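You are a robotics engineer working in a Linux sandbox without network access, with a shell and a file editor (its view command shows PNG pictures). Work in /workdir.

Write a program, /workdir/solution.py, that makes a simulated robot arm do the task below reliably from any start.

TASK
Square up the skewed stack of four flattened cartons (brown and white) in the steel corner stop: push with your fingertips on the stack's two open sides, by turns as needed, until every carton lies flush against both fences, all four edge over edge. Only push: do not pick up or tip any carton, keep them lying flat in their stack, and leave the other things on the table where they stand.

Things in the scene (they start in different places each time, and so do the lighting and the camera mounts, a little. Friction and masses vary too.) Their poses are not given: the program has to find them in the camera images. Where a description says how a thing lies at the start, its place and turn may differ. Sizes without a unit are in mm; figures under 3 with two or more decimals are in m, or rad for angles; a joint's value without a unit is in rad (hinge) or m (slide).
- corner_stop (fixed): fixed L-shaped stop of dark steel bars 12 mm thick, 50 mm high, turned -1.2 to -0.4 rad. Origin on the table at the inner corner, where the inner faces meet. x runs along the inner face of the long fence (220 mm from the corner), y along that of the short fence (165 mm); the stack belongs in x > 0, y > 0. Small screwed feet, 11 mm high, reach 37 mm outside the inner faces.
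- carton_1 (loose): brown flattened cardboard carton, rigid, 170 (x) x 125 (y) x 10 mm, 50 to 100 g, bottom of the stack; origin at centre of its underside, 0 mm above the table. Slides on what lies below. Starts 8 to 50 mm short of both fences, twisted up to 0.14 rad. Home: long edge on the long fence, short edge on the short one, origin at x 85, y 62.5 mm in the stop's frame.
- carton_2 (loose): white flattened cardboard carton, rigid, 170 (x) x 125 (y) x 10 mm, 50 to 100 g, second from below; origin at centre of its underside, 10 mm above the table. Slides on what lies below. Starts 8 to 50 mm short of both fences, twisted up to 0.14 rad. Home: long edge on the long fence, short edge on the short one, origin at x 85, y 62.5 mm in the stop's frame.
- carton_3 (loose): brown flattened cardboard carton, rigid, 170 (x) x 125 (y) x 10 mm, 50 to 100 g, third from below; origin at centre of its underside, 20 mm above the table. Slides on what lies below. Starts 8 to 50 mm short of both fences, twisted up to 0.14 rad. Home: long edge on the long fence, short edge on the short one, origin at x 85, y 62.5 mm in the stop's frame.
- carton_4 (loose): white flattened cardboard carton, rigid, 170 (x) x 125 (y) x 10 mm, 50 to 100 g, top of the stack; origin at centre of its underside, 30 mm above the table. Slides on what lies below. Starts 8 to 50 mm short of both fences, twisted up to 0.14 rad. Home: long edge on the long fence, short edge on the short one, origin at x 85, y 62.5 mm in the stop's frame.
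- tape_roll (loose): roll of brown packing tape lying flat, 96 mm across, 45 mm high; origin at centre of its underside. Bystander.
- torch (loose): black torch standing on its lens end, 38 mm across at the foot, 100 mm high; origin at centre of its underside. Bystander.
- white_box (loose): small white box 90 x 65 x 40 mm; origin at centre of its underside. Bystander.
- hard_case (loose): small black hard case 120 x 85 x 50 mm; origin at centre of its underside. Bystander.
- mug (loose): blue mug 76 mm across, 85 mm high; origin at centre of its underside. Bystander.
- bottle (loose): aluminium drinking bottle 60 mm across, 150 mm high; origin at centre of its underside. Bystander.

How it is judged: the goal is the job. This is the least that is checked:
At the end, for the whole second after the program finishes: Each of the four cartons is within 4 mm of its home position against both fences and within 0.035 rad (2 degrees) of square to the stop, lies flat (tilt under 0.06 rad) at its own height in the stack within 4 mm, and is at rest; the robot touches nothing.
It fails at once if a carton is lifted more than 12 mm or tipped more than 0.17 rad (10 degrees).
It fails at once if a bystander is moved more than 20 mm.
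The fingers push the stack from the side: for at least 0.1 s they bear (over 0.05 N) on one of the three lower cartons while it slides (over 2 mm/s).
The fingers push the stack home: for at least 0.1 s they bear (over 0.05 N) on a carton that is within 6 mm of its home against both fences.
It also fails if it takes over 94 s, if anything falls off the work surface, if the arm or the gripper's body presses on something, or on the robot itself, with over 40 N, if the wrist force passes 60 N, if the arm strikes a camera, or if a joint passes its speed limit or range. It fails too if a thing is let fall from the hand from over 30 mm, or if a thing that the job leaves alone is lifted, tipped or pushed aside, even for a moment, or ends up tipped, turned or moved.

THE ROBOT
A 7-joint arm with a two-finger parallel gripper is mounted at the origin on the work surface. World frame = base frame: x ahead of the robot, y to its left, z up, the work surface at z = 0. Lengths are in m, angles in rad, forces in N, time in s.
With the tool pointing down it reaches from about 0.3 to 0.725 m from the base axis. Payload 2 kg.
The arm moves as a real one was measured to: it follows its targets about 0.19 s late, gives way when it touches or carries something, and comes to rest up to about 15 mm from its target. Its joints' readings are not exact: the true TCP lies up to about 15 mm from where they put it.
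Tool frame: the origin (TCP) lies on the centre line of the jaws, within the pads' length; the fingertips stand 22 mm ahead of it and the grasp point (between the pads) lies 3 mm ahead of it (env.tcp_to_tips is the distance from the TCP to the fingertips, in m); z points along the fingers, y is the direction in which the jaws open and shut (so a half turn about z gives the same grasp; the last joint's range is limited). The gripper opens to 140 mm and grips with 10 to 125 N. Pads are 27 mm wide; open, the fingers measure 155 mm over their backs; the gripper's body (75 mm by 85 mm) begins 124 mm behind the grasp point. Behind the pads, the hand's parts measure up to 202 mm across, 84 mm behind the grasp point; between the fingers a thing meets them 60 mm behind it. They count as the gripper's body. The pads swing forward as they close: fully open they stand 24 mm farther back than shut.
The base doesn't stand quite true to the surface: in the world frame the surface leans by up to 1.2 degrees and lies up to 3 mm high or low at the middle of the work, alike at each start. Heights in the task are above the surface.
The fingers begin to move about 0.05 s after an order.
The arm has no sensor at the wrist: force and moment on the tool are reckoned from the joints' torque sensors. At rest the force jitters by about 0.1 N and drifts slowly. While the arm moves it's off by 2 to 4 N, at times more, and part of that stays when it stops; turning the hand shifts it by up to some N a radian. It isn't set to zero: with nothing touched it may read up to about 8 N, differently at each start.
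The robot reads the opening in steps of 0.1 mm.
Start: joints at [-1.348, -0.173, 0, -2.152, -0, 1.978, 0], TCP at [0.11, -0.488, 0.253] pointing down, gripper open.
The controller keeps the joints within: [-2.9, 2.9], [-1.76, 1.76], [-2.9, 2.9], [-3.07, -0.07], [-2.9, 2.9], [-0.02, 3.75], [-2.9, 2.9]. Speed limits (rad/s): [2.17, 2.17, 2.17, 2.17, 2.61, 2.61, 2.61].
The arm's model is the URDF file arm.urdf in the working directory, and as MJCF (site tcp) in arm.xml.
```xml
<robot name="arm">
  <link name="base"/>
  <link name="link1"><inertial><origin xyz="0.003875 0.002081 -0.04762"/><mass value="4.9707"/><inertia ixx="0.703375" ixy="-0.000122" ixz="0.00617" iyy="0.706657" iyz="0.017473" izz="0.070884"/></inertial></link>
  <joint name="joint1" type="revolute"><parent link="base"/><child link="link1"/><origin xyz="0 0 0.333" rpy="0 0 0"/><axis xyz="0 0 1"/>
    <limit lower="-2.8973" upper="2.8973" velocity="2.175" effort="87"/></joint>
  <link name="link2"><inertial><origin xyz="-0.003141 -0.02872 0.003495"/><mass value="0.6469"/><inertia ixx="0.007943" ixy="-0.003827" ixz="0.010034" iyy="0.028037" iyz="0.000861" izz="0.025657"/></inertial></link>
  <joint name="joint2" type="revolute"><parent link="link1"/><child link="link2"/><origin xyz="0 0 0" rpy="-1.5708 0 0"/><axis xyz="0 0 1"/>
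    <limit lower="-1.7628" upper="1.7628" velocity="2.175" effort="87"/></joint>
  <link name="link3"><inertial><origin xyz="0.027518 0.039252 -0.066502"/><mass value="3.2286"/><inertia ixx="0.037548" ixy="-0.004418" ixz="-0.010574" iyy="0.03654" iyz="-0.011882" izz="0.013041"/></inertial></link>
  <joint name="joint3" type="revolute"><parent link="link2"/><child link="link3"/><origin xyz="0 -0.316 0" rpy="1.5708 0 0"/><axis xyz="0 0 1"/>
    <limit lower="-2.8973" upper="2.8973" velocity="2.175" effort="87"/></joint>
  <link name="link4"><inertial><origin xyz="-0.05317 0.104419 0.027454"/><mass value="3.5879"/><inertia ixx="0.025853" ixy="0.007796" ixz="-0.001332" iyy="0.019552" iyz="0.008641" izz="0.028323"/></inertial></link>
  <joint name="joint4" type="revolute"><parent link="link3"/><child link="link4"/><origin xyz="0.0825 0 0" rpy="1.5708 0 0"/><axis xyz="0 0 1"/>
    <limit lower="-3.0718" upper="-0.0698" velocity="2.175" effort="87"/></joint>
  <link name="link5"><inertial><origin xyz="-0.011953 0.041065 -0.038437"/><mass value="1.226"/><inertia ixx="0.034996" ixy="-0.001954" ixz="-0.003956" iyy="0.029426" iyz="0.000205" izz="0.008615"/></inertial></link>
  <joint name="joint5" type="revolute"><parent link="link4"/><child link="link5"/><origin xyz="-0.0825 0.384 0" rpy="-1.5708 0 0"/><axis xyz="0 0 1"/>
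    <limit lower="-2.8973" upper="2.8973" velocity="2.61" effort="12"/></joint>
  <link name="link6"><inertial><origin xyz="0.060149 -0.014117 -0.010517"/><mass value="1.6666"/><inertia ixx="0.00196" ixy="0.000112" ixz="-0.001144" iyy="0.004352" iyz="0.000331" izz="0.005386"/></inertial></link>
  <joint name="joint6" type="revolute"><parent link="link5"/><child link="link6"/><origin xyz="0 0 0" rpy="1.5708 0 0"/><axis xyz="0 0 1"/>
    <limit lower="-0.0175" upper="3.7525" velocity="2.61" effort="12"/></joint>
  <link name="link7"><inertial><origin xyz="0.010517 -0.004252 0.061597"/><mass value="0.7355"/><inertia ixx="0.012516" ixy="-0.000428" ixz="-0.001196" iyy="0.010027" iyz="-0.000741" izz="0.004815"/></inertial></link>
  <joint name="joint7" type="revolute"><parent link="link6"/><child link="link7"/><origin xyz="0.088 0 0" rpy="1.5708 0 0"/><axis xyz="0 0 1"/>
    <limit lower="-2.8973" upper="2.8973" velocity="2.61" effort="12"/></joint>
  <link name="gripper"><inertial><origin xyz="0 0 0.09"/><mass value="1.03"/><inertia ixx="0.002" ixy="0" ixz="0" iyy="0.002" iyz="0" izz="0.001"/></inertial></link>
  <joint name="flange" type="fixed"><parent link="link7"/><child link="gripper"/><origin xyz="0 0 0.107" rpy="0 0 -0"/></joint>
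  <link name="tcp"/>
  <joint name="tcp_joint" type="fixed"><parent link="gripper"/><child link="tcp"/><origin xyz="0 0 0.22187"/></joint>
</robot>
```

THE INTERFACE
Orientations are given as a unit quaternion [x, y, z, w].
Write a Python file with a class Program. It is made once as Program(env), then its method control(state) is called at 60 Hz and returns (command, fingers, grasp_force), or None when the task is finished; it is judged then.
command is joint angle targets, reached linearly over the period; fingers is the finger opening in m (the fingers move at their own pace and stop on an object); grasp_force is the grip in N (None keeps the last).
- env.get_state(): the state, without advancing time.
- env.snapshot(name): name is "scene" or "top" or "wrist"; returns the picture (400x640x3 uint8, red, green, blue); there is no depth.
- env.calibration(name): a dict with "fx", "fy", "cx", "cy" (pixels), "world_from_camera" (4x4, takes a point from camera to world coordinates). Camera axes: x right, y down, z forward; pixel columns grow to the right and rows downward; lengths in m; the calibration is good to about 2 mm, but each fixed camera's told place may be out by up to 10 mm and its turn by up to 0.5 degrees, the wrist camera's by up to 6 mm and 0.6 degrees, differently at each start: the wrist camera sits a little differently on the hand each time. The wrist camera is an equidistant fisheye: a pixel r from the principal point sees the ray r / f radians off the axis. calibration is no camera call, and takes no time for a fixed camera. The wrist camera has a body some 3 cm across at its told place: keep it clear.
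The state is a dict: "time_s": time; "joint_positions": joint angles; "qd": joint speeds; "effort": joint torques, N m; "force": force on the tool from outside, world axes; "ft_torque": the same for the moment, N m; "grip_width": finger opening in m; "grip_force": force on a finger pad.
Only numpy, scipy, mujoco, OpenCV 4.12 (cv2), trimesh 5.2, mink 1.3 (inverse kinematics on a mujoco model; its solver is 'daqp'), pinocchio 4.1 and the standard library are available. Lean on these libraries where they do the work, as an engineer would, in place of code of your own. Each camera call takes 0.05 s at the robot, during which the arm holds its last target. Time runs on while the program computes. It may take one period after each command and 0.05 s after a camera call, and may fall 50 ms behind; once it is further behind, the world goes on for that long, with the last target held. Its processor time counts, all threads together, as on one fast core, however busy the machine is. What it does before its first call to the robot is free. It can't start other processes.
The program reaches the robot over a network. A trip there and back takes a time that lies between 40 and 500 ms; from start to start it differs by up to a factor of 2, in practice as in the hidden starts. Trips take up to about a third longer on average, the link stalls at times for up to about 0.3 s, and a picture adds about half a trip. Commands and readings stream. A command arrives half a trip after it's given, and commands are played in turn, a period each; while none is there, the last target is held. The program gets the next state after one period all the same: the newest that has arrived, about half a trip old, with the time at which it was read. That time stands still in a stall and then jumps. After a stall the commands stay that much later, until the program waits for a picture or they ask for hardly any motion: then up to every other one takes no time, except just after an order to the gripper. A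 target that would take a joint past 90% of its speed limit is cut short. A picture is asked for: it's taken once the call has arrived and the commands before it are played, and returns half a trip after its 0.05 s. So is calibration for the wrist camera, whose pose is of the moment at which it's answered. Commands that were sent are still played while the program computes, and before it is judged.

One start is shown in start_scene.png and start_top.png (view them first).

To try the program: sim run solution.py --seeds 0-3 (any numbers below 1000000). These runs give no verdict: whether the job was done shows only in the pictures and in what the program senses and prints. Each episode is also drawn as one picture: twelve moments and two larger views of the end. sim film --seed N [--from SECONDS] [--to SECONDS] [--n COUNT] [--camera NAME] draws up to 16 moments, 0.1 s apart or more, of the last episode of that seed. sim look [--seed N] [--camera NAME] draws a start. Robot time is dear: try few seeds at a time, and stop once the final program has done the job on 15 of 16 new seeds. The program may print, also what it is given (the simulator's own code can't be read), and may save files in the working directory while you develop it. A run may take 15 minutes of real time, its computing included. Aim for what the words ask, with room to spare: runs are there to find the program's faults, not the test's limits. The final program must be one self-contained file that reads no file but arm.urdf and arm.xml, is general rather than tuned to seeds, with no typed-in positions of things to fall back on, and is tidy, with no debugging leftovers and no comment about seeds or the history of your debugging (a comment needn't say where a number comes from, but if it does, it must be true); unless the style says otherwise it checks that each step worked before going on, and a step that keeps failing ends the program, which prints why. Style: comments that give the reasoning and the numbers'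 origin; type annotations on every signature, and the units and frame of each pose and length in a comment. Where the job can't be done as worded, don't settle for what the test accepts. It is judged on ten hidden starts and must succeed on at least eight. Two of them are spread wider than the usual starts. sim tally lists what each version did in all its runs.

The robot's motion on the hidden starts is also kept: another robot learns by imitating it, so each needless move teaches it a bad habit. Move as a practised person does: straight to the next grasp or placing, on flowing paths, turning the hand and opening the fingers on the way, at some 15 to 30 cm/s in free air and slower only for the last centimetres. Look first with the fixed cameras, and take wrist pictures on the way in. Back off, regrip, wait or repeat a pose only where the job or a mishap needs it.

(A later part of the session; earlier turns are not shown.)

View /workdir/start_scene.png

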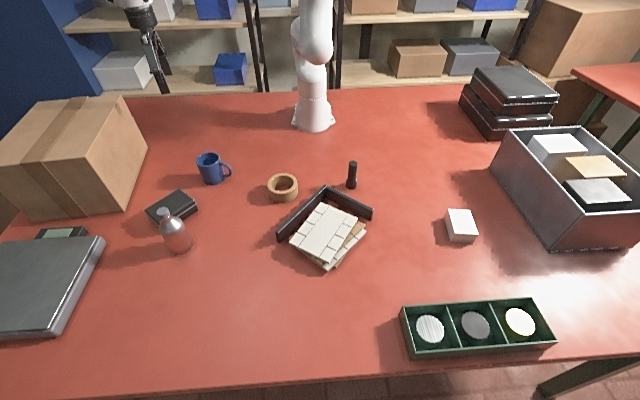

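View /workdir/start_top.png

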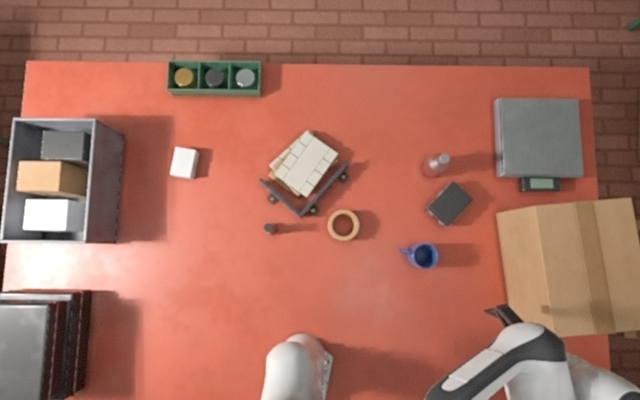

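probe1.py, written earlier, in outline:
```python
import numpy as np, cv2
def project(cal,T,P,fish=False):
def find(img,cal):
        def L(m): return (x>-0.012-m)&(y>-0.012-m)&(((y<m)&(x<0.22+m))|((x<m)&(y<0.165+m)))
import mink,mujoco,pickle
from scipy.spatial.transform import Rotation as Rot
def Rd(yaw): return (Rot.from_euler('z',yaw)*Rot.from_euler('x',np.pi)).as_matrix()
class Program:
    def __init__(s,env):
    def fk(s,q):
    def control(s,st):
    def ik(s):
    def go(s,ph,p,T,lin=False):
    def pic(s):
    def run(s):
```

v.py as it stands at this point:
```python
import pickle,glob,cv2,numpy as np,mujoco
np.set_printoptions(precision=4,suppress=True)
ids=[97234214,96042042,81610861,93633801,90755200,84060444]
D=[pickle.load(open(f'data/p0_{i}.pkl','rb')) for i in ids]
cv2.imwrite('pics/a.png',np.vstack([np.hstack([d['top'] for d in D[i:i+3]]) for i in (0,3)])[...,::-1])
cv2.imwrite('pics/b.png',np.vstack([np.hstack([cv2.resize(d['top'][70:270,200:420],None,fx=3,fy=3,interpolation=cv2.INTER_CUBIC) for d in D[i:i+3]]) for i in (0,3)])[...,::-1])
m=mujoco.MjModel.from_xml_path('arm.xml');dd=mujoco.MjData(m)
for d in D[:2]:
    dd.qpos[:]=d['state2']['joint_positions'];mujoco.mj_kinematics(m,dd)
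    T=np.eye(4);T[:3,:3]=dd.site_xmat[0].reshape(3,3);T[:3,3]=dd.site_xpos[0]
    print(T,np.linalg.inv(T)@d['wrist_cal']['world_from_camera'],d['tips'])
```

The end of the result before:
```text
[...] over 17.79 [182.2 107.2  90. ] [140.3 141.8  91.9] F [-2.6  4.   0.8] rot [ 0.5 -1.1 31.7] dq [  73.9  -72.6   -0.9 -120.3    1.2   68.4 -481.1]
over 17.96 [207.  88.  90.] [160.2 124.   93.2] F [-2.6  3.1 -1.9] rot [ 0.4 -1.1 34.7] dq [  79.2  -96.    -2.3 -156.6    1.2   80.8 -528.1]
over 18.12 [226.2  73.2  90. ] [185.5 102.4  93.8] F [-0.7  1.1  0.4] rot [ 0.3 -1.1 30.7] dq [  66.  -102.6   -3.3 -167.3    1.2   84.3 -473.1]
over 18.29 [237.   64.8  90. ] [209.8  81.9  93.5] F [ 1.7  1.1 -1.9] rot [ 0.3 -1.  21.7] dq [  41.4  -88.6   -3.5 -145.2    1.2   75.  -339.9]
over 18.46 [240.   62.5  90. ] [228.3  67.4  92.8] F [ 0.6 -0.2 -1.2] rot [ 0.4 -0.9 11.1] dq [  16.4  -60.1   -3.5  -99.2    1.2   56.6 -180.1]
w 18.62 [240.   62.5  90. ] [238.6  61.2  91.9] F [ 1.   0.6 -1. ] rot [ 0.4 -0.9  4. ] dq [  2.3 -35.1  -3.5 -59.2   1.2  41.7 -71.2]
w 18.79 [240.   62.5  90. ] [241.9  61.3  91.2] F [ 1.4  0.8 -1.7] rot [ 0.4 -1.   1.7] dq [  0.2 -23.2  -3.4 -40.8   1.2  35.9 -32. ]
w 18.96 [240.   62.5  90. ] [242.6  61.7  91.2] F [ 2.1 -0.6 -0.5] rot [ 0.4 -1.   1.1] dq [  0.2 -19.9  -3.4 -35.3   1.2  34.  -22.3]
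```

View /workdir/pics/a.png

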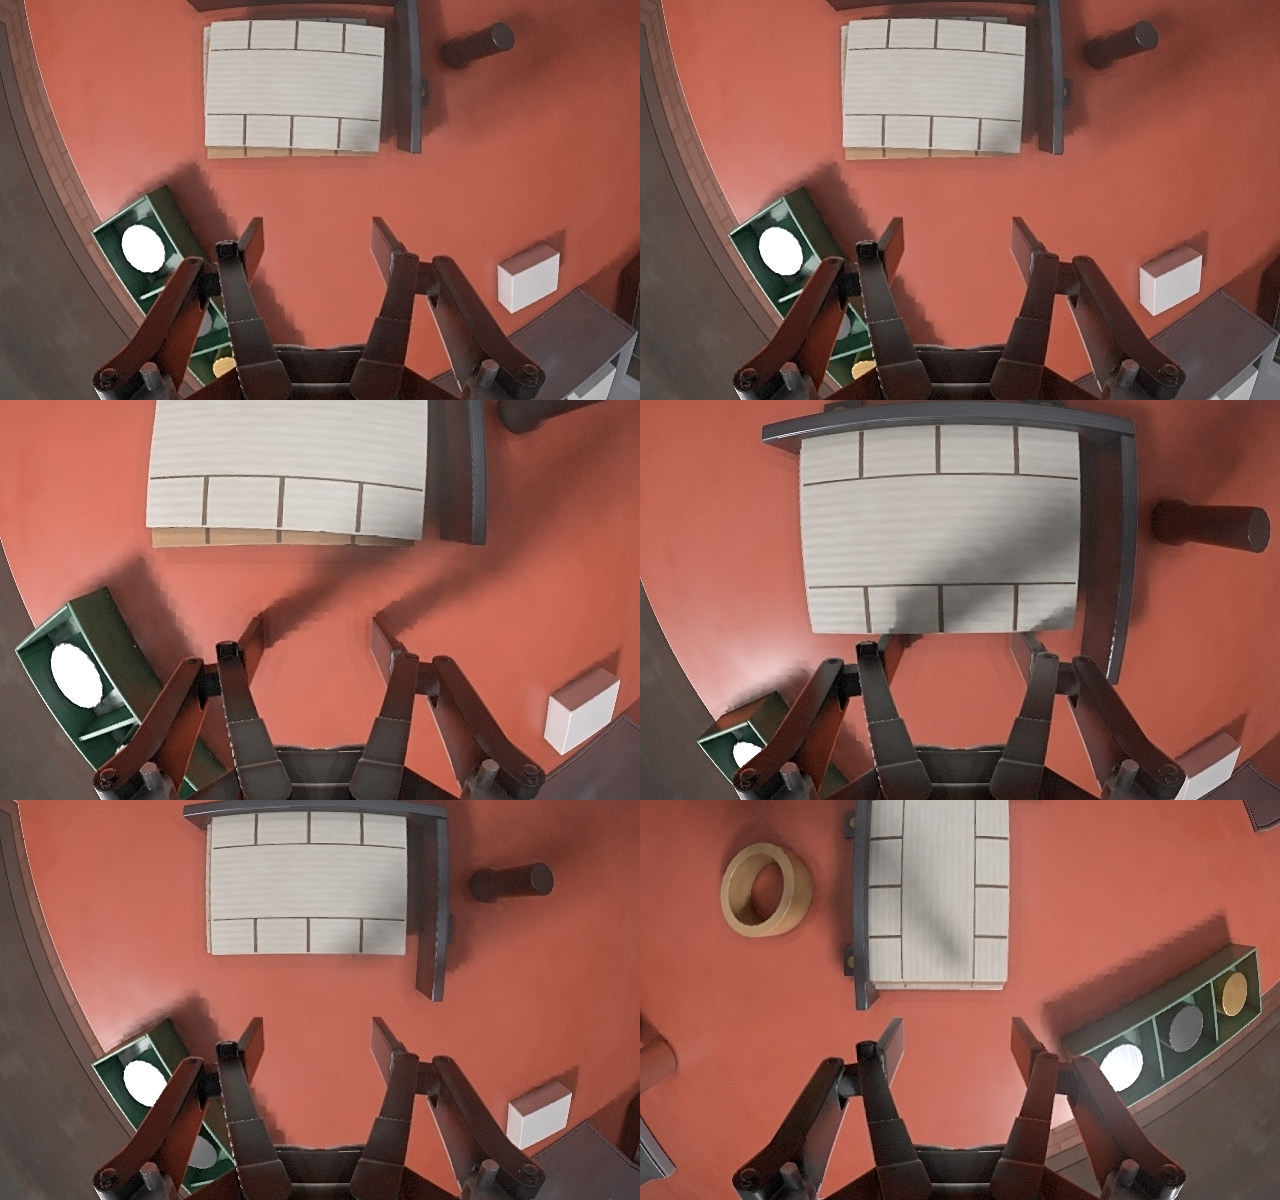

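```bash
cd /workdir; cat > t.py <<'E'
import probe1,pickle,numpy as np
np.set_printoptions(precision=3,suppress=True,linewidth=200)
d=pickle.load(open('data/p0_90755200.pkl','rb'))
class E:
    def snapshot(s,n): return d[n]
    def calibration(s,n): return d[n+'_cal']
    def get_state(s): return d['state']
p=probe1.Program(E())
for i in range(760):
    q=p.control(d['state'])[0]
    if i>170 and i%20==0: print(i,p.ph,p.p,q)
E
python t.py
python - <<'E'
import pickle,cv2,numpy as np
log,pics,stop=pickle.load(open('/workdir/data/p1_96042042.pkl','rb'))
im=pics[4][0]
a=cv2.resize(im[0:260,160:480],None,fx=3,fy=3,interpolation=cv2.INTER_CUBIC)
f=a.astype(np.float32)+1
b=np.clip((f[...,2]/f[...,0]-0.3)*280,0,255).astype(np.uint8)
cv2.imwrite('/workdir/pics/a.png',np.hstack([a[...,::-1],np.dstack([b]*3)]))
print(im[100,425:452]); print(im[2:25,300])
E
```

View /workdir/pics/a.png

```text
90755200
180 a [ 0.755 -0.003  0.23   0.374] [-0.005  0.801  0.001 -0.758 -0.     1.559 -0.378]
200 a [0.769 0.007 0.23  0.409] [ 0.008  0.821  0.001 -0.732 -0.     1.554 -0.401]
220 b [0.769 0.007 0.224 0.411] [ 0.009  0.895  0.001 -0.61  -0.001  1.506 -0.401]
240 b [0.769 0.007 0.166 0.411] [ 0.009  1.266  0.001 -0.075 -0.001  1.341 -0.402]
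260 b [0.769 0.007 0.113 0.411] [ 0.009  1.42   0.001  0.071 -0.001  1.349 -0.402]
280 w [0.769 0.007 0.11  0.411] [ 0.009  1.428  0.001  0.077 -0.001  1.35  -0.402]
300 c [0.769 0.007 0.11  0.411] [ 0.009  1.428  0.001  0.077 -0.001  1.35  -0.402]
320 c [0.775 0.009 0.091 0.411] [ 0.012  1.443  0.001  0.055 -0.001  1.389 -0.399]
340 c [0.788 0.015 0.045 0.411] [ 0.019  1.462  0.001 -0.035 -0.001  1.497 -0.391]
360 touch [0.792 0.017 0.03  0.411] [ 0.022  1.461  0.001 -0.078 -0.001  1.539 -0.389]
380 touch [0.792 0.017 0.022 0.411] [ 0.022  1.475  0.001 -0.071 -0.001  1.546 -0.389]
400 touch [0.792 0.017 0.015 0.411] [ 0.022  1.488  0.001 -0.066 -0.001  1.554 -0.389]
420 touch [0.792 0.017 0.008 0.411] [ 0.022  1.501  0.001 -0.062 -0.001  1.562 -0.389]
440 touch [0.792 0.017 0.    0.411] [ 0.022  1.513  0.001 -0.059 -0.001  1.571 -0.389]
460 touch [ 0.792  0.017 -0.007  0.411] [ 0.022  1.524  0.001 -0.056 -0.001  1.581 -0.389]
480 touch [ 0.792  0.017 -0.014  0.411] [ 0.022  1.535  0.001 -0.055 -0.001  1.591 -0.389]
500 touch [ 0.792  0.017 -0.022  0.411] [ 0.022  1.546  0.001 -0.055 -0.001  1.601 -0.389]
520 w [ 0.792  0.017 -0.025  0.411] [ 0.022  1.55   0.001 -0.056 -0.001  1.606 -0.389]
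540 w [ 0.792  0.017 -0.025  0.411] [ 0.022  1.55   0.001 -0.056 -0.001  1.606 -0.389]
560 up [ 0.792  0.017 -0.024  0.411] [ 0.022  1.549  0.001 -0.056 -0.001  1.605 -0.389]
580 up [ 0.792  0.017 -0.013  0.411] [ 0.022  1.534  0.001 -0.055 -0.001  1.589 -0.389]
600 up [ 0.792  0.017 -0.001  0.411] [ 0.022  1.515  0.001 -0.058 -0.001  1.573 -0.389]
620 push [0.787 0.015 0.    0.411] [ 0.019  1.55   0.001  0.01  -0.001  1.541 -0.392]
640 push [0.775 0.01  0.    0.411] [ 0.013  1.618  0.001  0.134 -0.001  1.485 -0.398]
660 push [0.763 0.005 0.    0.411] [ 0.006  1.675  0.001  0.237 -0.001  1.438 -0.405]
680 push [ 0.752 -0.001  0.     0.411] [-0.001  1.724  0.001  0.327 -0.001  1.397 -0.412]
700 push [ 0.74  -0.006  0.     0.411] [-0.007  1.768  0.001  0.408 -0.001  1.361 -0.419]
720 push [ 0.728 -0.011  0.     0.411] [-0.015  1.809  0.001  0.482 -0.001  1.327 -0.426]
740 push [ 0.717 -0.016  0.     0.411] [-0.022  1.847  0.001  0.551 -0.001  1.296 -0.433]
[[60 44 41]
 [60 42 39]
 [62 43 40]
 [67 48 45]
 [70 50 46]
 [67 46 43]
 [64 44 41]
 [66 46 43]
 [64 44 41]
 [63 44 41]
 [59 42 39]
 [60 46 44]
 [63 52 52]
 [70 62 63]
 [70 65 67]
 [75 71 74]
 [70 67 71]
 [67 65 68]
 [67 65 69]
 [68 65 69]
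 [70 67 70]
 [71 65 67]
 [68 56 57]
 [73 55 54]
 [83 56 53]
 [88 54 50]
 [87 48 42]]
[[ 86  87  90]
 [ 81  83  86]
 [ 85  86  89]
 [ 99  99 102]
 [ 81  81  82]
 [ 75  75  75]
 [ 80  79  78]
 [ 78  76  74]
 [ 70  68  65]
 [101  98  94]
 [156 153 148]
 [162 158 153]
 [168 164 158]
 [166 162 156]
 [169 164 158]
 [167 162 156]
 [170 165 158]
 [170 165 159]
 [177 172 165]
 [182 177 170]
 [183 178 171]
 [183 178 172]
 [185 180 173]]
```

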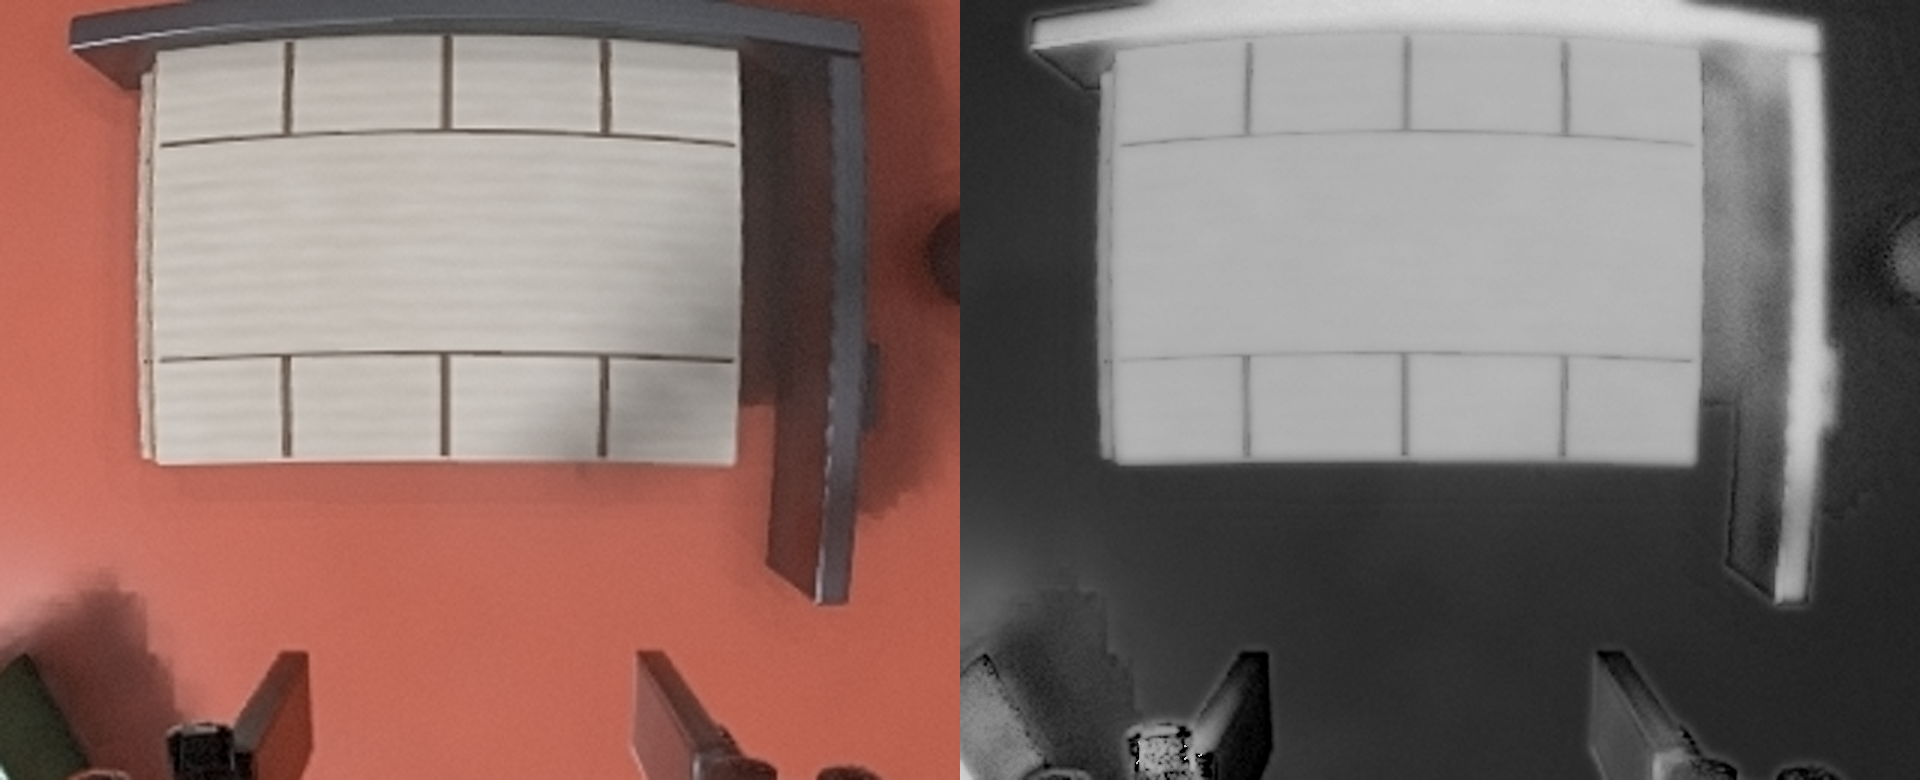

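```bash
cd /workdir; cat > solution.py <<'E'
"""Square a skewed stack of four cartons in a corner stop by pushing it with the fingertips.

The top camera finds the stop roughly; a wrist picture on the way in fixes it and outlines the
stack. The half-open fingers then come down beside each open side in turn, feel for the table and
push until the fence stops them. Two upright fingers standing on the table span all four cartons,
so one stroke both lines them up and turns them square. A last wrist picture checks the result.

Units are m, rad, N and s throughout. Frames:
  world  the robot's base frame, as its joint readings tell it;
  stop   origin on the table at the inner corner, x along the long fence, y along the short one;
  tool   origin at the TCP, z along the fingers, y across the jaws, the wrist camera toward -x.
The "toe" is the point midway between the lower, camera-side corners of the two pads: the part
that meets the bottom carton. A "hand pose" is [toe x, y, z, heading of the tool's x axis].
"""
from collections import deque
from collections.abc import Generator, Iterator
from dataclasses import dataclass
from typing import Any

import cv2
import mink
import mujoco
import numpy as np
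from scipy.interpolate import BSpline
from scipy.optimize import least_squares
from scipy.spatial.transform import Rotation

Array = np.ndarray
PERIOD = 1 / 60  # s, one control step

# Sizes from the task (m). Pairs are indexed by stop axis: 0 is x, 1 is y.
CARTON = np.array([0.170, 0.125])
CARTON_THICKNESS = 0.010
STACK_HEIGHT = 0.040
FENCE_LENGTH = np.array([0.220, 0.165])
FENCE_THICKNESS = 0.012
FENCE_HEIGHT = 0.050
SIDE_NAME = ("short", "long")  # the stack's open side that faces along each stop axis

# The hand (m). At this opening both fingers fit on the 125 mm side with about 20 mm to spare at
# either end, yet stand far enough apart to turn a carton square.
OPENING = 0.065
TOE_IN_TOOL = np.array([-0.0135, 0.0, 0.016])

# Reach (m), from arm.xml. The elbow is straight when the wrist is 0.719 from the shoulder.
SHOULDER_HEIGHT = 0.333
WRIST_OFFSET = 0.088  # from the wrist centre out to the last joint's axis
HAND_LENGTH = 0.107 + 0.22187 + TOE_IN_TOOL[2]  # along that axis, from the wrist down to the toe
WRIST_REACH = 0.675  # keeps the elbow some 40 degrees short of straight

# Speeds (m/s, m/s^2).
TRAVEL_SPEED = 0.28
PUSH_SPEED = 0.07
CONTACT_SPEED = 0.035
ACCELERATION = 0.6
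TURN_RADIUS = 0.14  # m of path that a radian of turn counts for: at most 2 rad/s, of 2.61 allowed

# Toe positions for the two wrist pictures (stop frame, m). Both keep the two fences in view and
# the fingers off the stack's outline; the second has the camera nearly above the open corner.
SURVEY_TOE = np.array([0.114, 0.155, 0.160])
CHECK_TOE = np.array([0.180, 0.115, 0.170])

# Pushing (m, N).
CROSSING_HEIGHT = 0.080
LANDING_GAP = 0.015
BACK_OFF = 0.018
SKIM_DEPTH = 0.003
DRIFT = 0.25
TOUCH_FORCE = 3.0
SEAT_FORCE = 8.0
MAX_FORCE = 25.0
FLUSH_TOLERANCE = 0.0025
MAX_ROUNDS = 3


class StepFailed(Exception):
    """A step did not work and cannot be put right; the message says why."""


def rigid(position: Array, rotation: Rotation) -> Array:
    """4x4 transform from a position (m) and a rotation, both in the parent frame."""
    pose = np.eye(4)
    pose[:3, :3], pose[:3, 3] = rotation.as_matrix(), position
    return pose


def apply(pose: Array, points: Array) -> Array:
    """Points (..., 3; m) taken from a 4x4 pose's own frame to its parent frame."""
    return points @ pose[:3, :3].T + pose[:3, 3]


def heading(pose: Array) -> float:
    """Direction (rad) of a 4x4 pose's x axis about the parent frame's z axis."""
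    return float(np.arctan2(pose[1, 0], pose[0, 0]))


def grid(xs: Array, ys: Array, z: float) -> Array:
    """Level grid of points (m), indexed [y, x, coordinate]."""
    return np.stack(np.broadcast_arrays(xs[None, :], ys[:, None], z), axis=-1)


# ------------------------------------------------------------------------------------- seeing


@dataclass
class View:
    """A picture with what is needed to look up places in it."""

    image: Array  # RGB
    lens: dict[str, Any]  # fx, fy, cx, cy in pixels
    pose: Array  # world from camera, 4x4, m
    fisheye: bool

    def colours(self, points: Array) -> Array:
        """RGB seen at world points (rows, columns, 3; m); NaN where they lie off the picture."""
        x, y, z = np.moveaxis(apply(np.linalg.inv(self.pose), points), -1, 0)
        off_axis = np.maximum(np.hypot(x, y), 1e-9)
        scale = np.arctan2(off_axis, z) / off_axis if self.fisheye else 1 / z
        u = (self.lens["fx"] * scale * x + self.lens["cx"]).astype(np.float32)
        v = (self.lens["fy"] * scale * y + self.lens["cy"]).astype(np.float32)
        return cv2.remap(self.image.astype(np.float32), u, v, cv2.INTER_LINEAR,
                         borderValue=(np.nan,) * 3)


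def match_stop(view: View, low: Array, high: Array, headings: Array, cell: float) -> Array:
    """Rough world-from-stop pose (4x4, m), from the L of dark steel round a white carton.

    The corner is sought between `low` and `high` (world x, y; m) on a grid of `cell` (m), at each
    of `headings` (world, rad).
    """
    middle = np.array([0.100, 0.075])  # stop frame, m: the template is centred here
    half = round(0.165 / cell)  # enough to hold the L at any heading
    centres = Rotation.from_euler("z", headings).apply([*middle, 0])[:, :2]
    xs, ys = (np.arange(low[i] + centres[:, i].min() - half * cell,
                        high[i] + centres[:, i].max() + half * cell, cell) for i in (0, 1))
    rgb = view.colours(grid(xs, ys, FENCE_HEIGHT))

    # The table is red in light and shade alike; steel and white card are both colourless, and
    # differ in being darker or brighter than the table, which supplies the median.
    redness, value = rgb[..., 0] / (rgb.sum(axis=-1) + 1), rgb.mean(axis=-1)
    table = np.nanmedian(redness)
    grey = np.nan_to_num(np.clip((table - redness) / (table - 1 / 3), 0, 1))
    bright = np.nan_to_num(np.clip((value / np.nanmedian(value) - 0.9) / 0.3, 0, 1))
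    steel, white = (grey * (1 - bright)).astype(np.float32), (grey * bright).astype(np.float32)

    steps = np.arange(-half, half + 1) * cell
    best_score, best = -np.inf, np.eye(4)
    for angle, centre in zip(headings, centres):
        turn = Rotation.from_euler("z", angle)
        x, y = np.moveaxis((grid(steps, steps, 0.0) @ turn.as_matrix())[..., :2] + middle, -1, 0)
        # How far each cell lies outside the L, and the patch that the top carton always covers.
        outside = np.maximum(-FENCE_THICKNESS - np.minimum(x, y), np.minimum(
            np.maximum(y, x - FENCE_LENGTH[0]), np.maximum(x, y - FENCE_LENGTH[1])))
        bar, rim = outside < 0, (outside > 0.005) & (outside < 0.015)
        card = (abs(x - 0.115) < 0.055) & (abs(y - 0.092) < 0.035)
        score = sum(cv2.matchTemplate(layer, weights.astype(np.float32), cv2.TM_CCORR)
                    for layer, weights in ((steel, bar / bar.sum() - rim / rim.sum()),
                                           (white, 0.5 * card / card.sum())))
        _, peak, _, (column, row) = cv2.minMaxLoc(score)
        if peak > best_score:
            corner = np.array([xs[column + half], ys[row + half]]) - centre
            best_score, best = peak, rigid(np.append(corner, 0.0), turn)
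    if best_score < 0.65:  # the white carton alone can score 0.5, a perfect match 1.5
        raise StepFailed(f"no corner stop in the picture (best match {best_score:.2f})")
    return best


def fence_rim() -> tuple[Array, Array]:
    """Points on the fences' outer and end top edges, and their outward normals (stop frame, m).

    From a camera above the stack these are the edges that stand out against the table.
    """
    points, normals = [], []
    for along, across in (np.eye(3)[:2], np.eye(3)[1::-1]):
        length = FENCE_LENGTH @ along[:2]
        for distance in np.arange(0.0, length - 0.004, 0.004):
            points.append(distance * along - FENCE_THICKNESS * across)
            normals.append(-across)
        for depth in np.linspace(0.003, FENCE_THICKNESS - 0.003, 8):
            points.append(length * along - depth * across)
            normals.append(along)
    return np.array(points) + [0, 0, FENCE_HEIGHT], np.array(normals)


def fit_stop(view: View, guess: Array) -> Array:
    """World-from-stop pose (4x4, m) that fits the fences' edges in a wrist picture.

    The fences' known lengths give the scale, and so the table's height in the arm's own readings.
    """
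    rim, normals = fence_rim()
    level = rigid(guess[:3, 3], Rotation.from_euler("z", heading(guess)))
    eye = view.pose[:3, 3]

    def pose_of(change: Array) -> Array:
        """World-from-stop pose after a shift (m) and a rotation vector (rad), both in `level`."""
        return level @ rigid(change[:3], Rotation.from_rotvec(change[3:]))

    def misfit(change: Array, edges: Array, use: Array) -> Array:
        """How far (mm) the sight lines to `edges` (world, m) pass the rim; then a pull to level."""
        to_stop = np.linalg.inv(pose_of(change))
        origin = apply(to_stop, eye)
        rays = apply(to_stop, edges) - origin
        hits = origin + rays * (FENCE_HEIGHT - origin[2]) / rays[:, 2:]
        misses = 1000 * np.sum((hits - rim[use]) * normals[use], axis=1)
        return np.concatenate([misses, change[3:5] / 0.01, change[2:3] / 0.02])

    change = np.zeros(6)
    for reach in (0.016, 0.006, 0.004):  # m searched on either side of the predicted edge
        offsets = np.arange(-reach, reach, 0.00025)
        probes = apply(pose_of(change), rim[:, None] + offsets[:, None] * normals[:, None])
        warmth = view.colours(probes) @ [1.0, 0.0, -0.7]  # low on steel, high on the table
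        rise = np.nan_to_num(warmth[:, 8:] - warmth[:, :-8])  # over 2 mm
        use = rise.max(axis=1) > 10
        edges = probes[np.arange(len(rim)), rise.argmax(axis=1) + 4][use]
        fit = least_squares(misfit, change, args=(edges, use), loss="cauchy",
                            f_scale=reach * 200, x_scale=0.01)
        change = fit.x
    matched = np.sum(abs(fit.fun[:-3]) < 1.5) / len(rim)
    if matched < 0.4:
        raise StepFailed(f"only {matched:.0%} of the stop's edges show in the wrist picture")
    return pose_of(change)


def stack_extent(view: View, stop: Array, height: float) -> Array:
    """Bounds [[min x, min y], [max x, max y]] of the stack's outline (stop frame, m).

    `stop` is the world-from-stop pose; the outline is taken to lie `height` (m) above the table.
    """
    cell = 0.0005
    xs, ys = np.arange(0.002, 0.270, cell), np.arange(0.002, 0.220, cell)
    rgb = view.colours(apply(stop, grid(xs, ys, height)))
    # Hue tells card from table in shade and glare alike: this mix of red, green and blue is
    # about zero for white, negative for brown, and positive for the table's red.
    card = (rgb @ [1.0, -3.0, 2.0] < 0.15 * rgb.mean(axis=-1)) & (rgb[..., 0] > 60)
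    card = cv2.morphologyEx(card.astype(np.uint8), cv2.MORPH_OPEN, np.ones((5, 5), np.uint8))
    _, labels, boxes, _ = cv2.connectedComponentsWithStats(card)
    stack = 1 + np.argmax(boxes[1:, cv2.CC_STAT_AREA]) if len(boxes) > 1 else 0
    left, top, width, depth, area = boxes[stack]
    if not stack or not 0.8 < area * cell**2 / CARTON.prod() < 2.0:
        raise StepFailed("the wrist picture shows no stack of cartons in the stop")
    return np.array([[xs[left], ys[top]], [xs[left + width - 1], ys[top + depth - 1]]])


# ------------------------------------------------------------------------------------- moving


def lean(hand: Array) -> float:
    """Outward lean (rad) of the fingers that keeps a hand pose (world) within easy reach.

    The far side of a skewed stack can lie beyond the reach of an upright hand. The lean is about
    the line between the fingers, so both tips stay on the table, and it fades as they push home.
    """
    outward = np.array([np.cos(hand[3]), np.sin(hand[3])])
    axis = hand[:2] - TOE_IN_TOOL[0] * outward
    radius = np.linalg.norm(axis)
    wrist = np.hypot(radius - WRIST_OFFSET, hand[2] + HAND_LENGTH - SHOULDER_HEIGHT)
    excess = 0.006 * np.logaddexp(0, (wrist - WRIST_REACH) / 0.006)  # a rounded max(0, .)
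    return float(excess / (HAND_LENGTH * max(outward @ axis / radius, 0.5)))


class Kinematics:
    """Converts between joint angles and hand poses."""

    def __init__(self) -> None:
        model = mujoco.MjModel.from_xml_path("arm.xml")
        self.measured = mink.Configuration(model)
        self.commanded = mink.Configuration(model)
        self.tool_task = mink.FrameTask("tcp", "site", position_cost=1.0, orientation_cost=1.0)
        # The spare freedom is spent on keeping joint 3 at zero, and so the elbow up.
        self.posture_task = mink.PostureTask(model, cost=np.array([0, 0, 0.05, 0, 0, 0, 0]))
        self.posture_task.set_target(np.zeros(model.nq))
        self.limits = [mink.ConfigurationLimit(model)]

    def tool(self, joints: Array) -> Array:
        """World-from-tool pose (4x4, m) at the given joint angles (rad)."""
        self.measured.update(joints)
        return self.measured.get_transform_frame_to_world("tcp", "site").as_matrix()

    def solve(self, hand: Array) -> Array:
        """Joint angles (rad) for a hand pose (world) close to the one solved before."""
        turn = Rotation.from_euler("ZYX", [hand[3], -lean(hand), np.pi])
        self.tool_task.set_target(mink.SE3.from_matrix(rigid(hand[:3] - turn.apply(TOE_IN_TOOL), turn)))
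        for _ in range(2):
            step = mink.solve_ik(self.commanded, [self.tool_task, self.posture_task], 1.0, "daqp",
                                 damping=1e-6, limits=self.limits)
            self.commanded.integrate_inplace(step, 1.0)
        return self.commanded.q


def flowing_path(corners: list[Array], end_speed: float) -> Array:
    """Hand poses (world), one per period, from rest along the rounded polygon `corners`.

    The path is as quick as the speed and acceleration limits allow and ends at `end_speed` (m/s).
    """
    degree = min(2, len(corners) - 1)
    knots = np.pad(np.linspace(0, 1, len(corners) - degree + 1), degree, mode="edge")
    poses = BSpline(knots, np.array(corners), degree)(np.linspace(0, 1, 300))
    legs = np.diff(poses, axis=0) * [1, 1, 1, TURN_RADIUS]
    lengths = np.maximum(np.linalg.norm(legs, axis=1), 1e-9)
    curvature = np.linalg.norm(np.diff(legs / lengths[:, None], axis=0), axis=1) / lengths[1:]
    cap = np.minimum(TRAVEL_SPEED**2, ACCELERATION / np.maximum(curvature, 1e-9))
    cap = np.concatenate([[0.0], cap, [end_speed**2]])
    # Squared speed can change by at most 2 a s over a distance s, forward and backward.
    ramp = 2 * ACCELERATION * np.concatenate([[0.0], np.cumsum(lengths)])
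    speed = np.sqrt(np.min(cap + abs(ramp[:, None] - ramp), axis=1))
    times = np.concatenate([[0.0], np.cumsum(2 * lengths / (speed[1:] + speed[:-1]))])
    ticks = np.linspace(0, times[-1], int(np.ceil(times[-1] / PERIOD)) + 1)[1:]
    return np.stack([np.interp(ticks, times, column) for column in poses.T], axis=1)


@dataclass
class Reading:
    """One state of the robot."""

    time: float  # s
    toe: Array  # world, m
    force: Array  # on the tool, world axes, N


class Program:
    """The job as a generator: each `yield` sends `self.hand` and waits one control period."""

    def __init__(self, env: Any) -> None:
        self.env = env
        self.kinematics = Kinematics()
        self.readings: deque[Reading] = deque(maxlen=60)
        self.hand = np.zeros(4)  # commanded hand pose, world
        self.stop = np.eye(4)  # world from stop, level, m
        self.camera_mount = np.eye(4)  # tool from wrist camera, m
        self.wrist_lens: dict[str, Any] = {}
        self.job = self.square_stack()

    def control(self, state: dict[str, Any]) -> tuple[Array, float, None] | None:
        """Joint targets (rad) and finger opening (m) for this period, or None once finished."""
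        if not self.readings or state["time_s"] > self.readings[-1].time:
            toe = apply(self.kinematics.tool(state["joint_positions"]), TOE_IN_TOOL)
            self.readings.append(Reading(state["time_s"], toe, np.array(state["force"])))
        try:
            next(self.job)
        except StopIteration:
            return None
        except StepFailed as reason:
            print(f"Stopped: {reason}.")
            return None
        return self.kinematics.solve(self.hand), OPENING, None

    # The job.

    def square_stack(self) -> Iterator[None]:
        """Find the stop, push both sides home, and push again any side that is not flush."""
        self.begin()
        survey = self.hand_at(SURVEY_TOE, axis=1)
        # The hand stays at its starting height, above the 150 mm bottle, until near the stack.
        towards = survey - self.hand
        high = survey - towards * 0.12 / np.linalg.norm(towards[:2])
        high[2] = self.hand[2]
        yield from self.glide([high, survey])
        view = yield from self.wrist_view()
        corner = self.stop[:2, 3]
        rough = match_stop(view, corner - 0.04, corner + 0.04,
                           heading(self.stop) + np.linspace(-0.06, 0.06, 5), cell=0.003)
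        seen = fit_stop(view, rough)

        sides = [1, 0]  # the long side first: it squares the cartons with the longer fence
        for _ in range(MAX_ROUNDS):
            self.stop = rigid(seen[:3, 3], Rotation.from_euler("z", heading(seen)))
            self.stop[2, 3] = apply(seen, np.append(CARTON, 0.0))[2]
            # Seen from above, an outline put at the bottom carton's height errs on the wide side.
            extent = stack_extent(view, seen, CARTON_THICKNESS)
            way_out: list[Array] = []
            for axis in sides:
                way_out = yield from self.push_side(axis, extent, way_out)
                extent[:, axis] = 0.0, CARTON[axis]
            yield from self.glide([*way_out, self.hand_at(CHECK_TOE, axis=0)])

            # A carton that is short of a fence, or twisted, sticks out on the opposite side.
            view = yield from self.wrist_view()
            seen = fit_stop(view, seen)
            proud = stack_extent(view, seen, STACK_HEIGHT)[1] - CARTON
            report = f"{1000 * proud[1]:+.1f} mm (long side), {1000 * proud[0]:+.1f} mm (short side)"
            sides = [axis for axis in (1, 0) if proud[axis] > FLUSH_TOLERANCE]
            if not sides:
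                print(f"Stack squared: its outline is off by {report}.")
                return
            print(f"The stack still sticks out by {report}.")
        raise StepFailed(f"the stack is not square after {MAX_ROUNDS} rounds of pushing")

    def begin(self) -> None:
        """Find the stop with the top camera, and note where the arm and its camera are."""
        lens = self.env.calibration("top")
        view = View(self.env.snapshot("top"), lens, np.array(lens["world_from_camera"]), False)
        # The search covers the arm's reach in front, and the task's headings with 0.3 rad to spare.
        self.stop = match_stop(view, np.array([0.30, -0.35]), np.array([0.70, 0.35]),
                               np.arange(-1.5, -0.09, 0.05), cell=0.004)

        # Noting the mount once, at rest, saves a call over the network at every wrist picture.
        self.wrist_lens = self.env.calibration("wrist")
        joints = np.array(self.env.get_state()["joint_positions"])
        tool = self.kinematics.tool(joints)
        self.camera_mount = np.linalg.inv(tool) @ self.wrist_lens["world_from_camera"]
        self.kinematics.commanded.update(joints)
        self.hand = np.append(apply(tool, TOE_IN_TOOL), heading(tool))

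    def push_side(self, axis: int, extent: Array, way_in: list[Array]) -> Generator[None, None, list[Array]]:
        """Push home the side that faces along stop `axis`; return the hand poses that lead away.

        `extent` bounds the stack (stop frame, m); `way_in` are hand poses (world) to pass first.
        """
        other = 1 - axis
        toe = np.zeros(3)
        toe[axis], toe[other] = extent[1, axis] + LANDING_GAP, extent[:, other].mean()
        toe[axis] += STACK_HEIGHT * lean(self.hand_at(toe, axis))  # leaning fingers overhang
        stroke = toe[axis] - CARTON[axis]
        drift = min(DRIFT, 0.014 / stroke)
        toe[other] += drift * stroke
        yield from self.glide([*way_in, self.hand_at(toe + [0, 0, CROSSING_HEIGHT], axis),
                               self.hand_at(toe + [0, 0, 0.010], axis)], CONTACT_SPEED)
        idle_force = self.mean_force(0.3)
        table = yield from self.feel_for_table(idle_force)
        yield from self.stroke(axis, drift, table, idle_force)

        seat = self.toe_in_stop()
        toe = apply(np.linalg.inv(self.stop), self.hand[:3])
        toe[axis] = seat[axis] + BACK_OFF
        return [self.hand_at(toe, axis), self.hand_at(np.append(toe[:2], CROSSING_HEIGHT), axis)]

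    def feel_for_table(self, idle_force: Array) -> Generator[None, None, float]:
        """Sink until the fingertips rest on something; return its height (world, m)."""
        down = np.array([0.0, 0.0, -1.0])
        while not self.blocked(down, idle_force, TOUCH_FORCE):
            if self.hand[2] < self.stop[2, 3] - 0.050:
                raise StepFailed("the fingertips did not meet the table")
            self.hand[2] -= CONTACT_SPEED * PERIOD
            yield
        return float(self.readings[-1].toe[2])

    def stroke(self, axis: int, drift: float, table: float, idle_force: Array) -> Iterator[None]:
        """Push against stop `axis` until the stack is seated."""
        inward, sideways = -self.stop[:3, axis], -self.stop[:3, 1 - axis]
        speed = 0.0
        while not self.blocked(inward, idle_force, SEAT_FORCE):
            to_go = apply(np.linalg.inv(self.stop), self.hand[:3])[axis] - CARTON[axis]
            if to_go < -0.060:
                raise StepFailed(f"the fingers met no fence behind the {SIDE_NAME[axis]} side")
            wanted = PUSH_SPEED if to_go > 0.005 else CONTACT_SPEED
            speed += np.clip(wanted - speed, -ACCELERATION * PERIOD / 2, ACCELERATION * PERIOD / 2)
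            self.hand[:3] += speed * PERIOD * (inward + drift * sideways * (to_go > -0.010))
            self.hand[2] += 0.25 * (table - SKIM_DEPTH - self.hand[2])
            yield

    # Moves and senses.

    def hand_at(self, toe: Array, axis: int) -> Array:
        """Hand pose (world) with the toe at `toe` (stop frame, m), set to push against `axis`."""
        return np.append(apply(self.stop, toe), heading(self.stop) + axis * np.pi / 2)

    def toe_in_stop(self) -> Array:
        """Where the toe was last measured (stop frame, m)."""
        return apply(np.linalg.inv(self.stop), self.readings[-1].toe)

    def glide(self, corners: list[Array], end_speed: float = 0.0) -> Iterator[None]:
        """Flow past the hand poses `corners` (world), reaching the last at `end_speed` (m/s)."""
        for self.hand in flowing_path([self.hand, *corners], end_speed):
            yield

    def wrist_view(self) -> Generator[None, None, View]:
        """Take a wrist picture, once the lagging arm is slow enough for its pose to be known."""
        for _ in range(120):
            if np.linalg.norm(self.velocity(0.05)) < 0.015:
                break
            yield
        image = self.env.snapshot("wrist")
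        tool = self.kinematics.tool(self.env.get_state()["joint_positions"])
        return View(image, self.wrist_lens, tool @ self.camera_mount, True)

    def recent(self, span: float) -> list[Reading]:
        """The readings that cover the last `span` (s) of the robot's time, oldest first."""
        count = sum(self.readings[-1].time - reading.time < span for reading in self.readings)
        return list(self.readings)[-count - 1:]

    def velocity(self, span: float) -> Array:
        """Mean velocity of the toe (world, m/s) over the last `span` (s)."""
        first, *_, last = self.recent(span)
        return (last.toe - first.toe) / (last.time - first.time)

    def mean_force(self, span: float) -> Array:
        """Mean force on the tool (world axes, N) over the last `span` (s)."""
        return np.mean([reading.force for reading in self.recent(span)], axis=0)

    def blocked(self, direction: Array, idle_force: Array, threshold: float) -> bool:
        """Whether the toe has stopped along `direction` (world) against `threshold` (N) or more.

        Neither sign is enough alone: the force reading wanders by some N while the arm moves, and
        the arm also stops when its joints stick or the link stalls. `idle_force` is the reading
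        (world axes, N) in free air.
        """
        resistance = (idle_force - self.mean_force(0.08)) @ direction
        stopped = self.velocity(0.12) @ direction < 0.006
        return bool(resistance > MAX_FORCE or (stopped and resistance > threshold))
E
cat > mkdev.py <<'E'
# builds dev.py = solution.py + a logging wrapper
import sys
src=open('solution.py').read()
src+='''
import pickle as _pk, time as _time
_Base=Program
class _Env:
    def __init__(s,env,rec): s.e=env; s.rec=rec
    def snapshot(s,n):
        im=s.e.snapshot(n); s.rec['pics'].append((n,im,s.e.get_state())); return im
    def calibration(s,n):
        c=s.e.calibration(n); s.rec['cal'][n]=c; return c
    def get_state(s): return s.e.get_state()
class Program(_Base):
    def __init__(s,env):
        s.rec={'pics':[],'cal':{},'log':[]}; super().__init__(_Env(env,s.rec))
    def control(s,st):
        try: r=super().control(st)
        except Exception:
            s.save(); raise
        g=s.job; ph=[]
        while g is not None and g.gi_frame is not None:
            ph.append(g.gi_code.co_name); g=g.gi_yieldfrom
        s.rec['log'].append((ph[-1] if ph else 'end',st,s.hand.copy(),s.stop.copy(),None if r is None else r[0].copy()))
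        if r is None: s.save()
        return r
    def save(s):
        s.rec['mount']=s.camera_mount; i=int(s.rec['pics'][0][1].sum()); print('id',i)
        _pk.dump(s.rec,open(f'data/r_{i}.pkl','wb'))
'''
if len(sys.argv)>1: src+=open(sys.argv[1]).read()
open('dev.py','w').write(src)
E
cat > t.py <<'E'
import pickle,numpy as np,time
from solution import *
np.set_printoptions(precision=4,suppress=True,linewidth=200)
for i in [97234214,96042042,81610861,93633801,90755200,84060444]:
    d=pickle.load(open(f'data/p0_{i}.pkl','rb'));t=time.process_time()
    s=match_stop(View(d['top'],d['top_cal'],d['top_cal']['world_from_camera'],False),np.array([0.30, -0.35]), np.array([0.70, 0.35]),np.arange(-1.5, -0.09, 0.05), cell=0.004)
    print(s[:2,3],heading(s),time.process_time()-t)
log,pics,stop=pickle.load(open('data/p1_96042042.pkl','rb'))
for k in (1,3,4):
    im,st,cal=pics[k]; v=View(im,cal,cal['world_from_camera'],True); c=np.array(stop[1:3]); t=time.process_time()
    r=match_stop(v,c-.04,c+.04,stop[3]+np.linspace(-.06,.06,5),.003); t1=time.process_time()
    s=fit_stop(v,r); t2=time.process_time(); e=stack_extent(v,s,.04)
    print(r[:3,3],heading(r),s[:3,3],heading(s),s[:2,2],e.ravel(),t1-t,t2-t1,time.process_time()-t2)
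E
python t.py
```

```text
[ 0.5237 -0.1184] -1.1999999999999997 0.13878236100000008
[0.5032 0.0995] -0.44999999999999907 0.12382260499999997
[0.5126 0.0722] -1.1499999999999997 0.11938311100000032
[ 0.4851 -0.0894] -0.6999999999999993 0.1240662290000003
[0.5366 0.0322] -1.1499999999999997 0.11158482899999989
[0.5187 0.0333] -0.9499999999999996 0.11541607200000037
Traceback (most recent call last):
  File "/workdir/t.py", line 12, in <module>
    s=fit_stop(v,r); t2=time.process_time(); e=stack_extent(v,s,.04)
  File "/workdir/solution.py", line 220, in fit_stop
    raise StepFailed(f"only {matched:.0%} of the stop's edges show in the wrist picture")
solution.StepFailed: only 2% of the stop's edges show in the wrist picture
```

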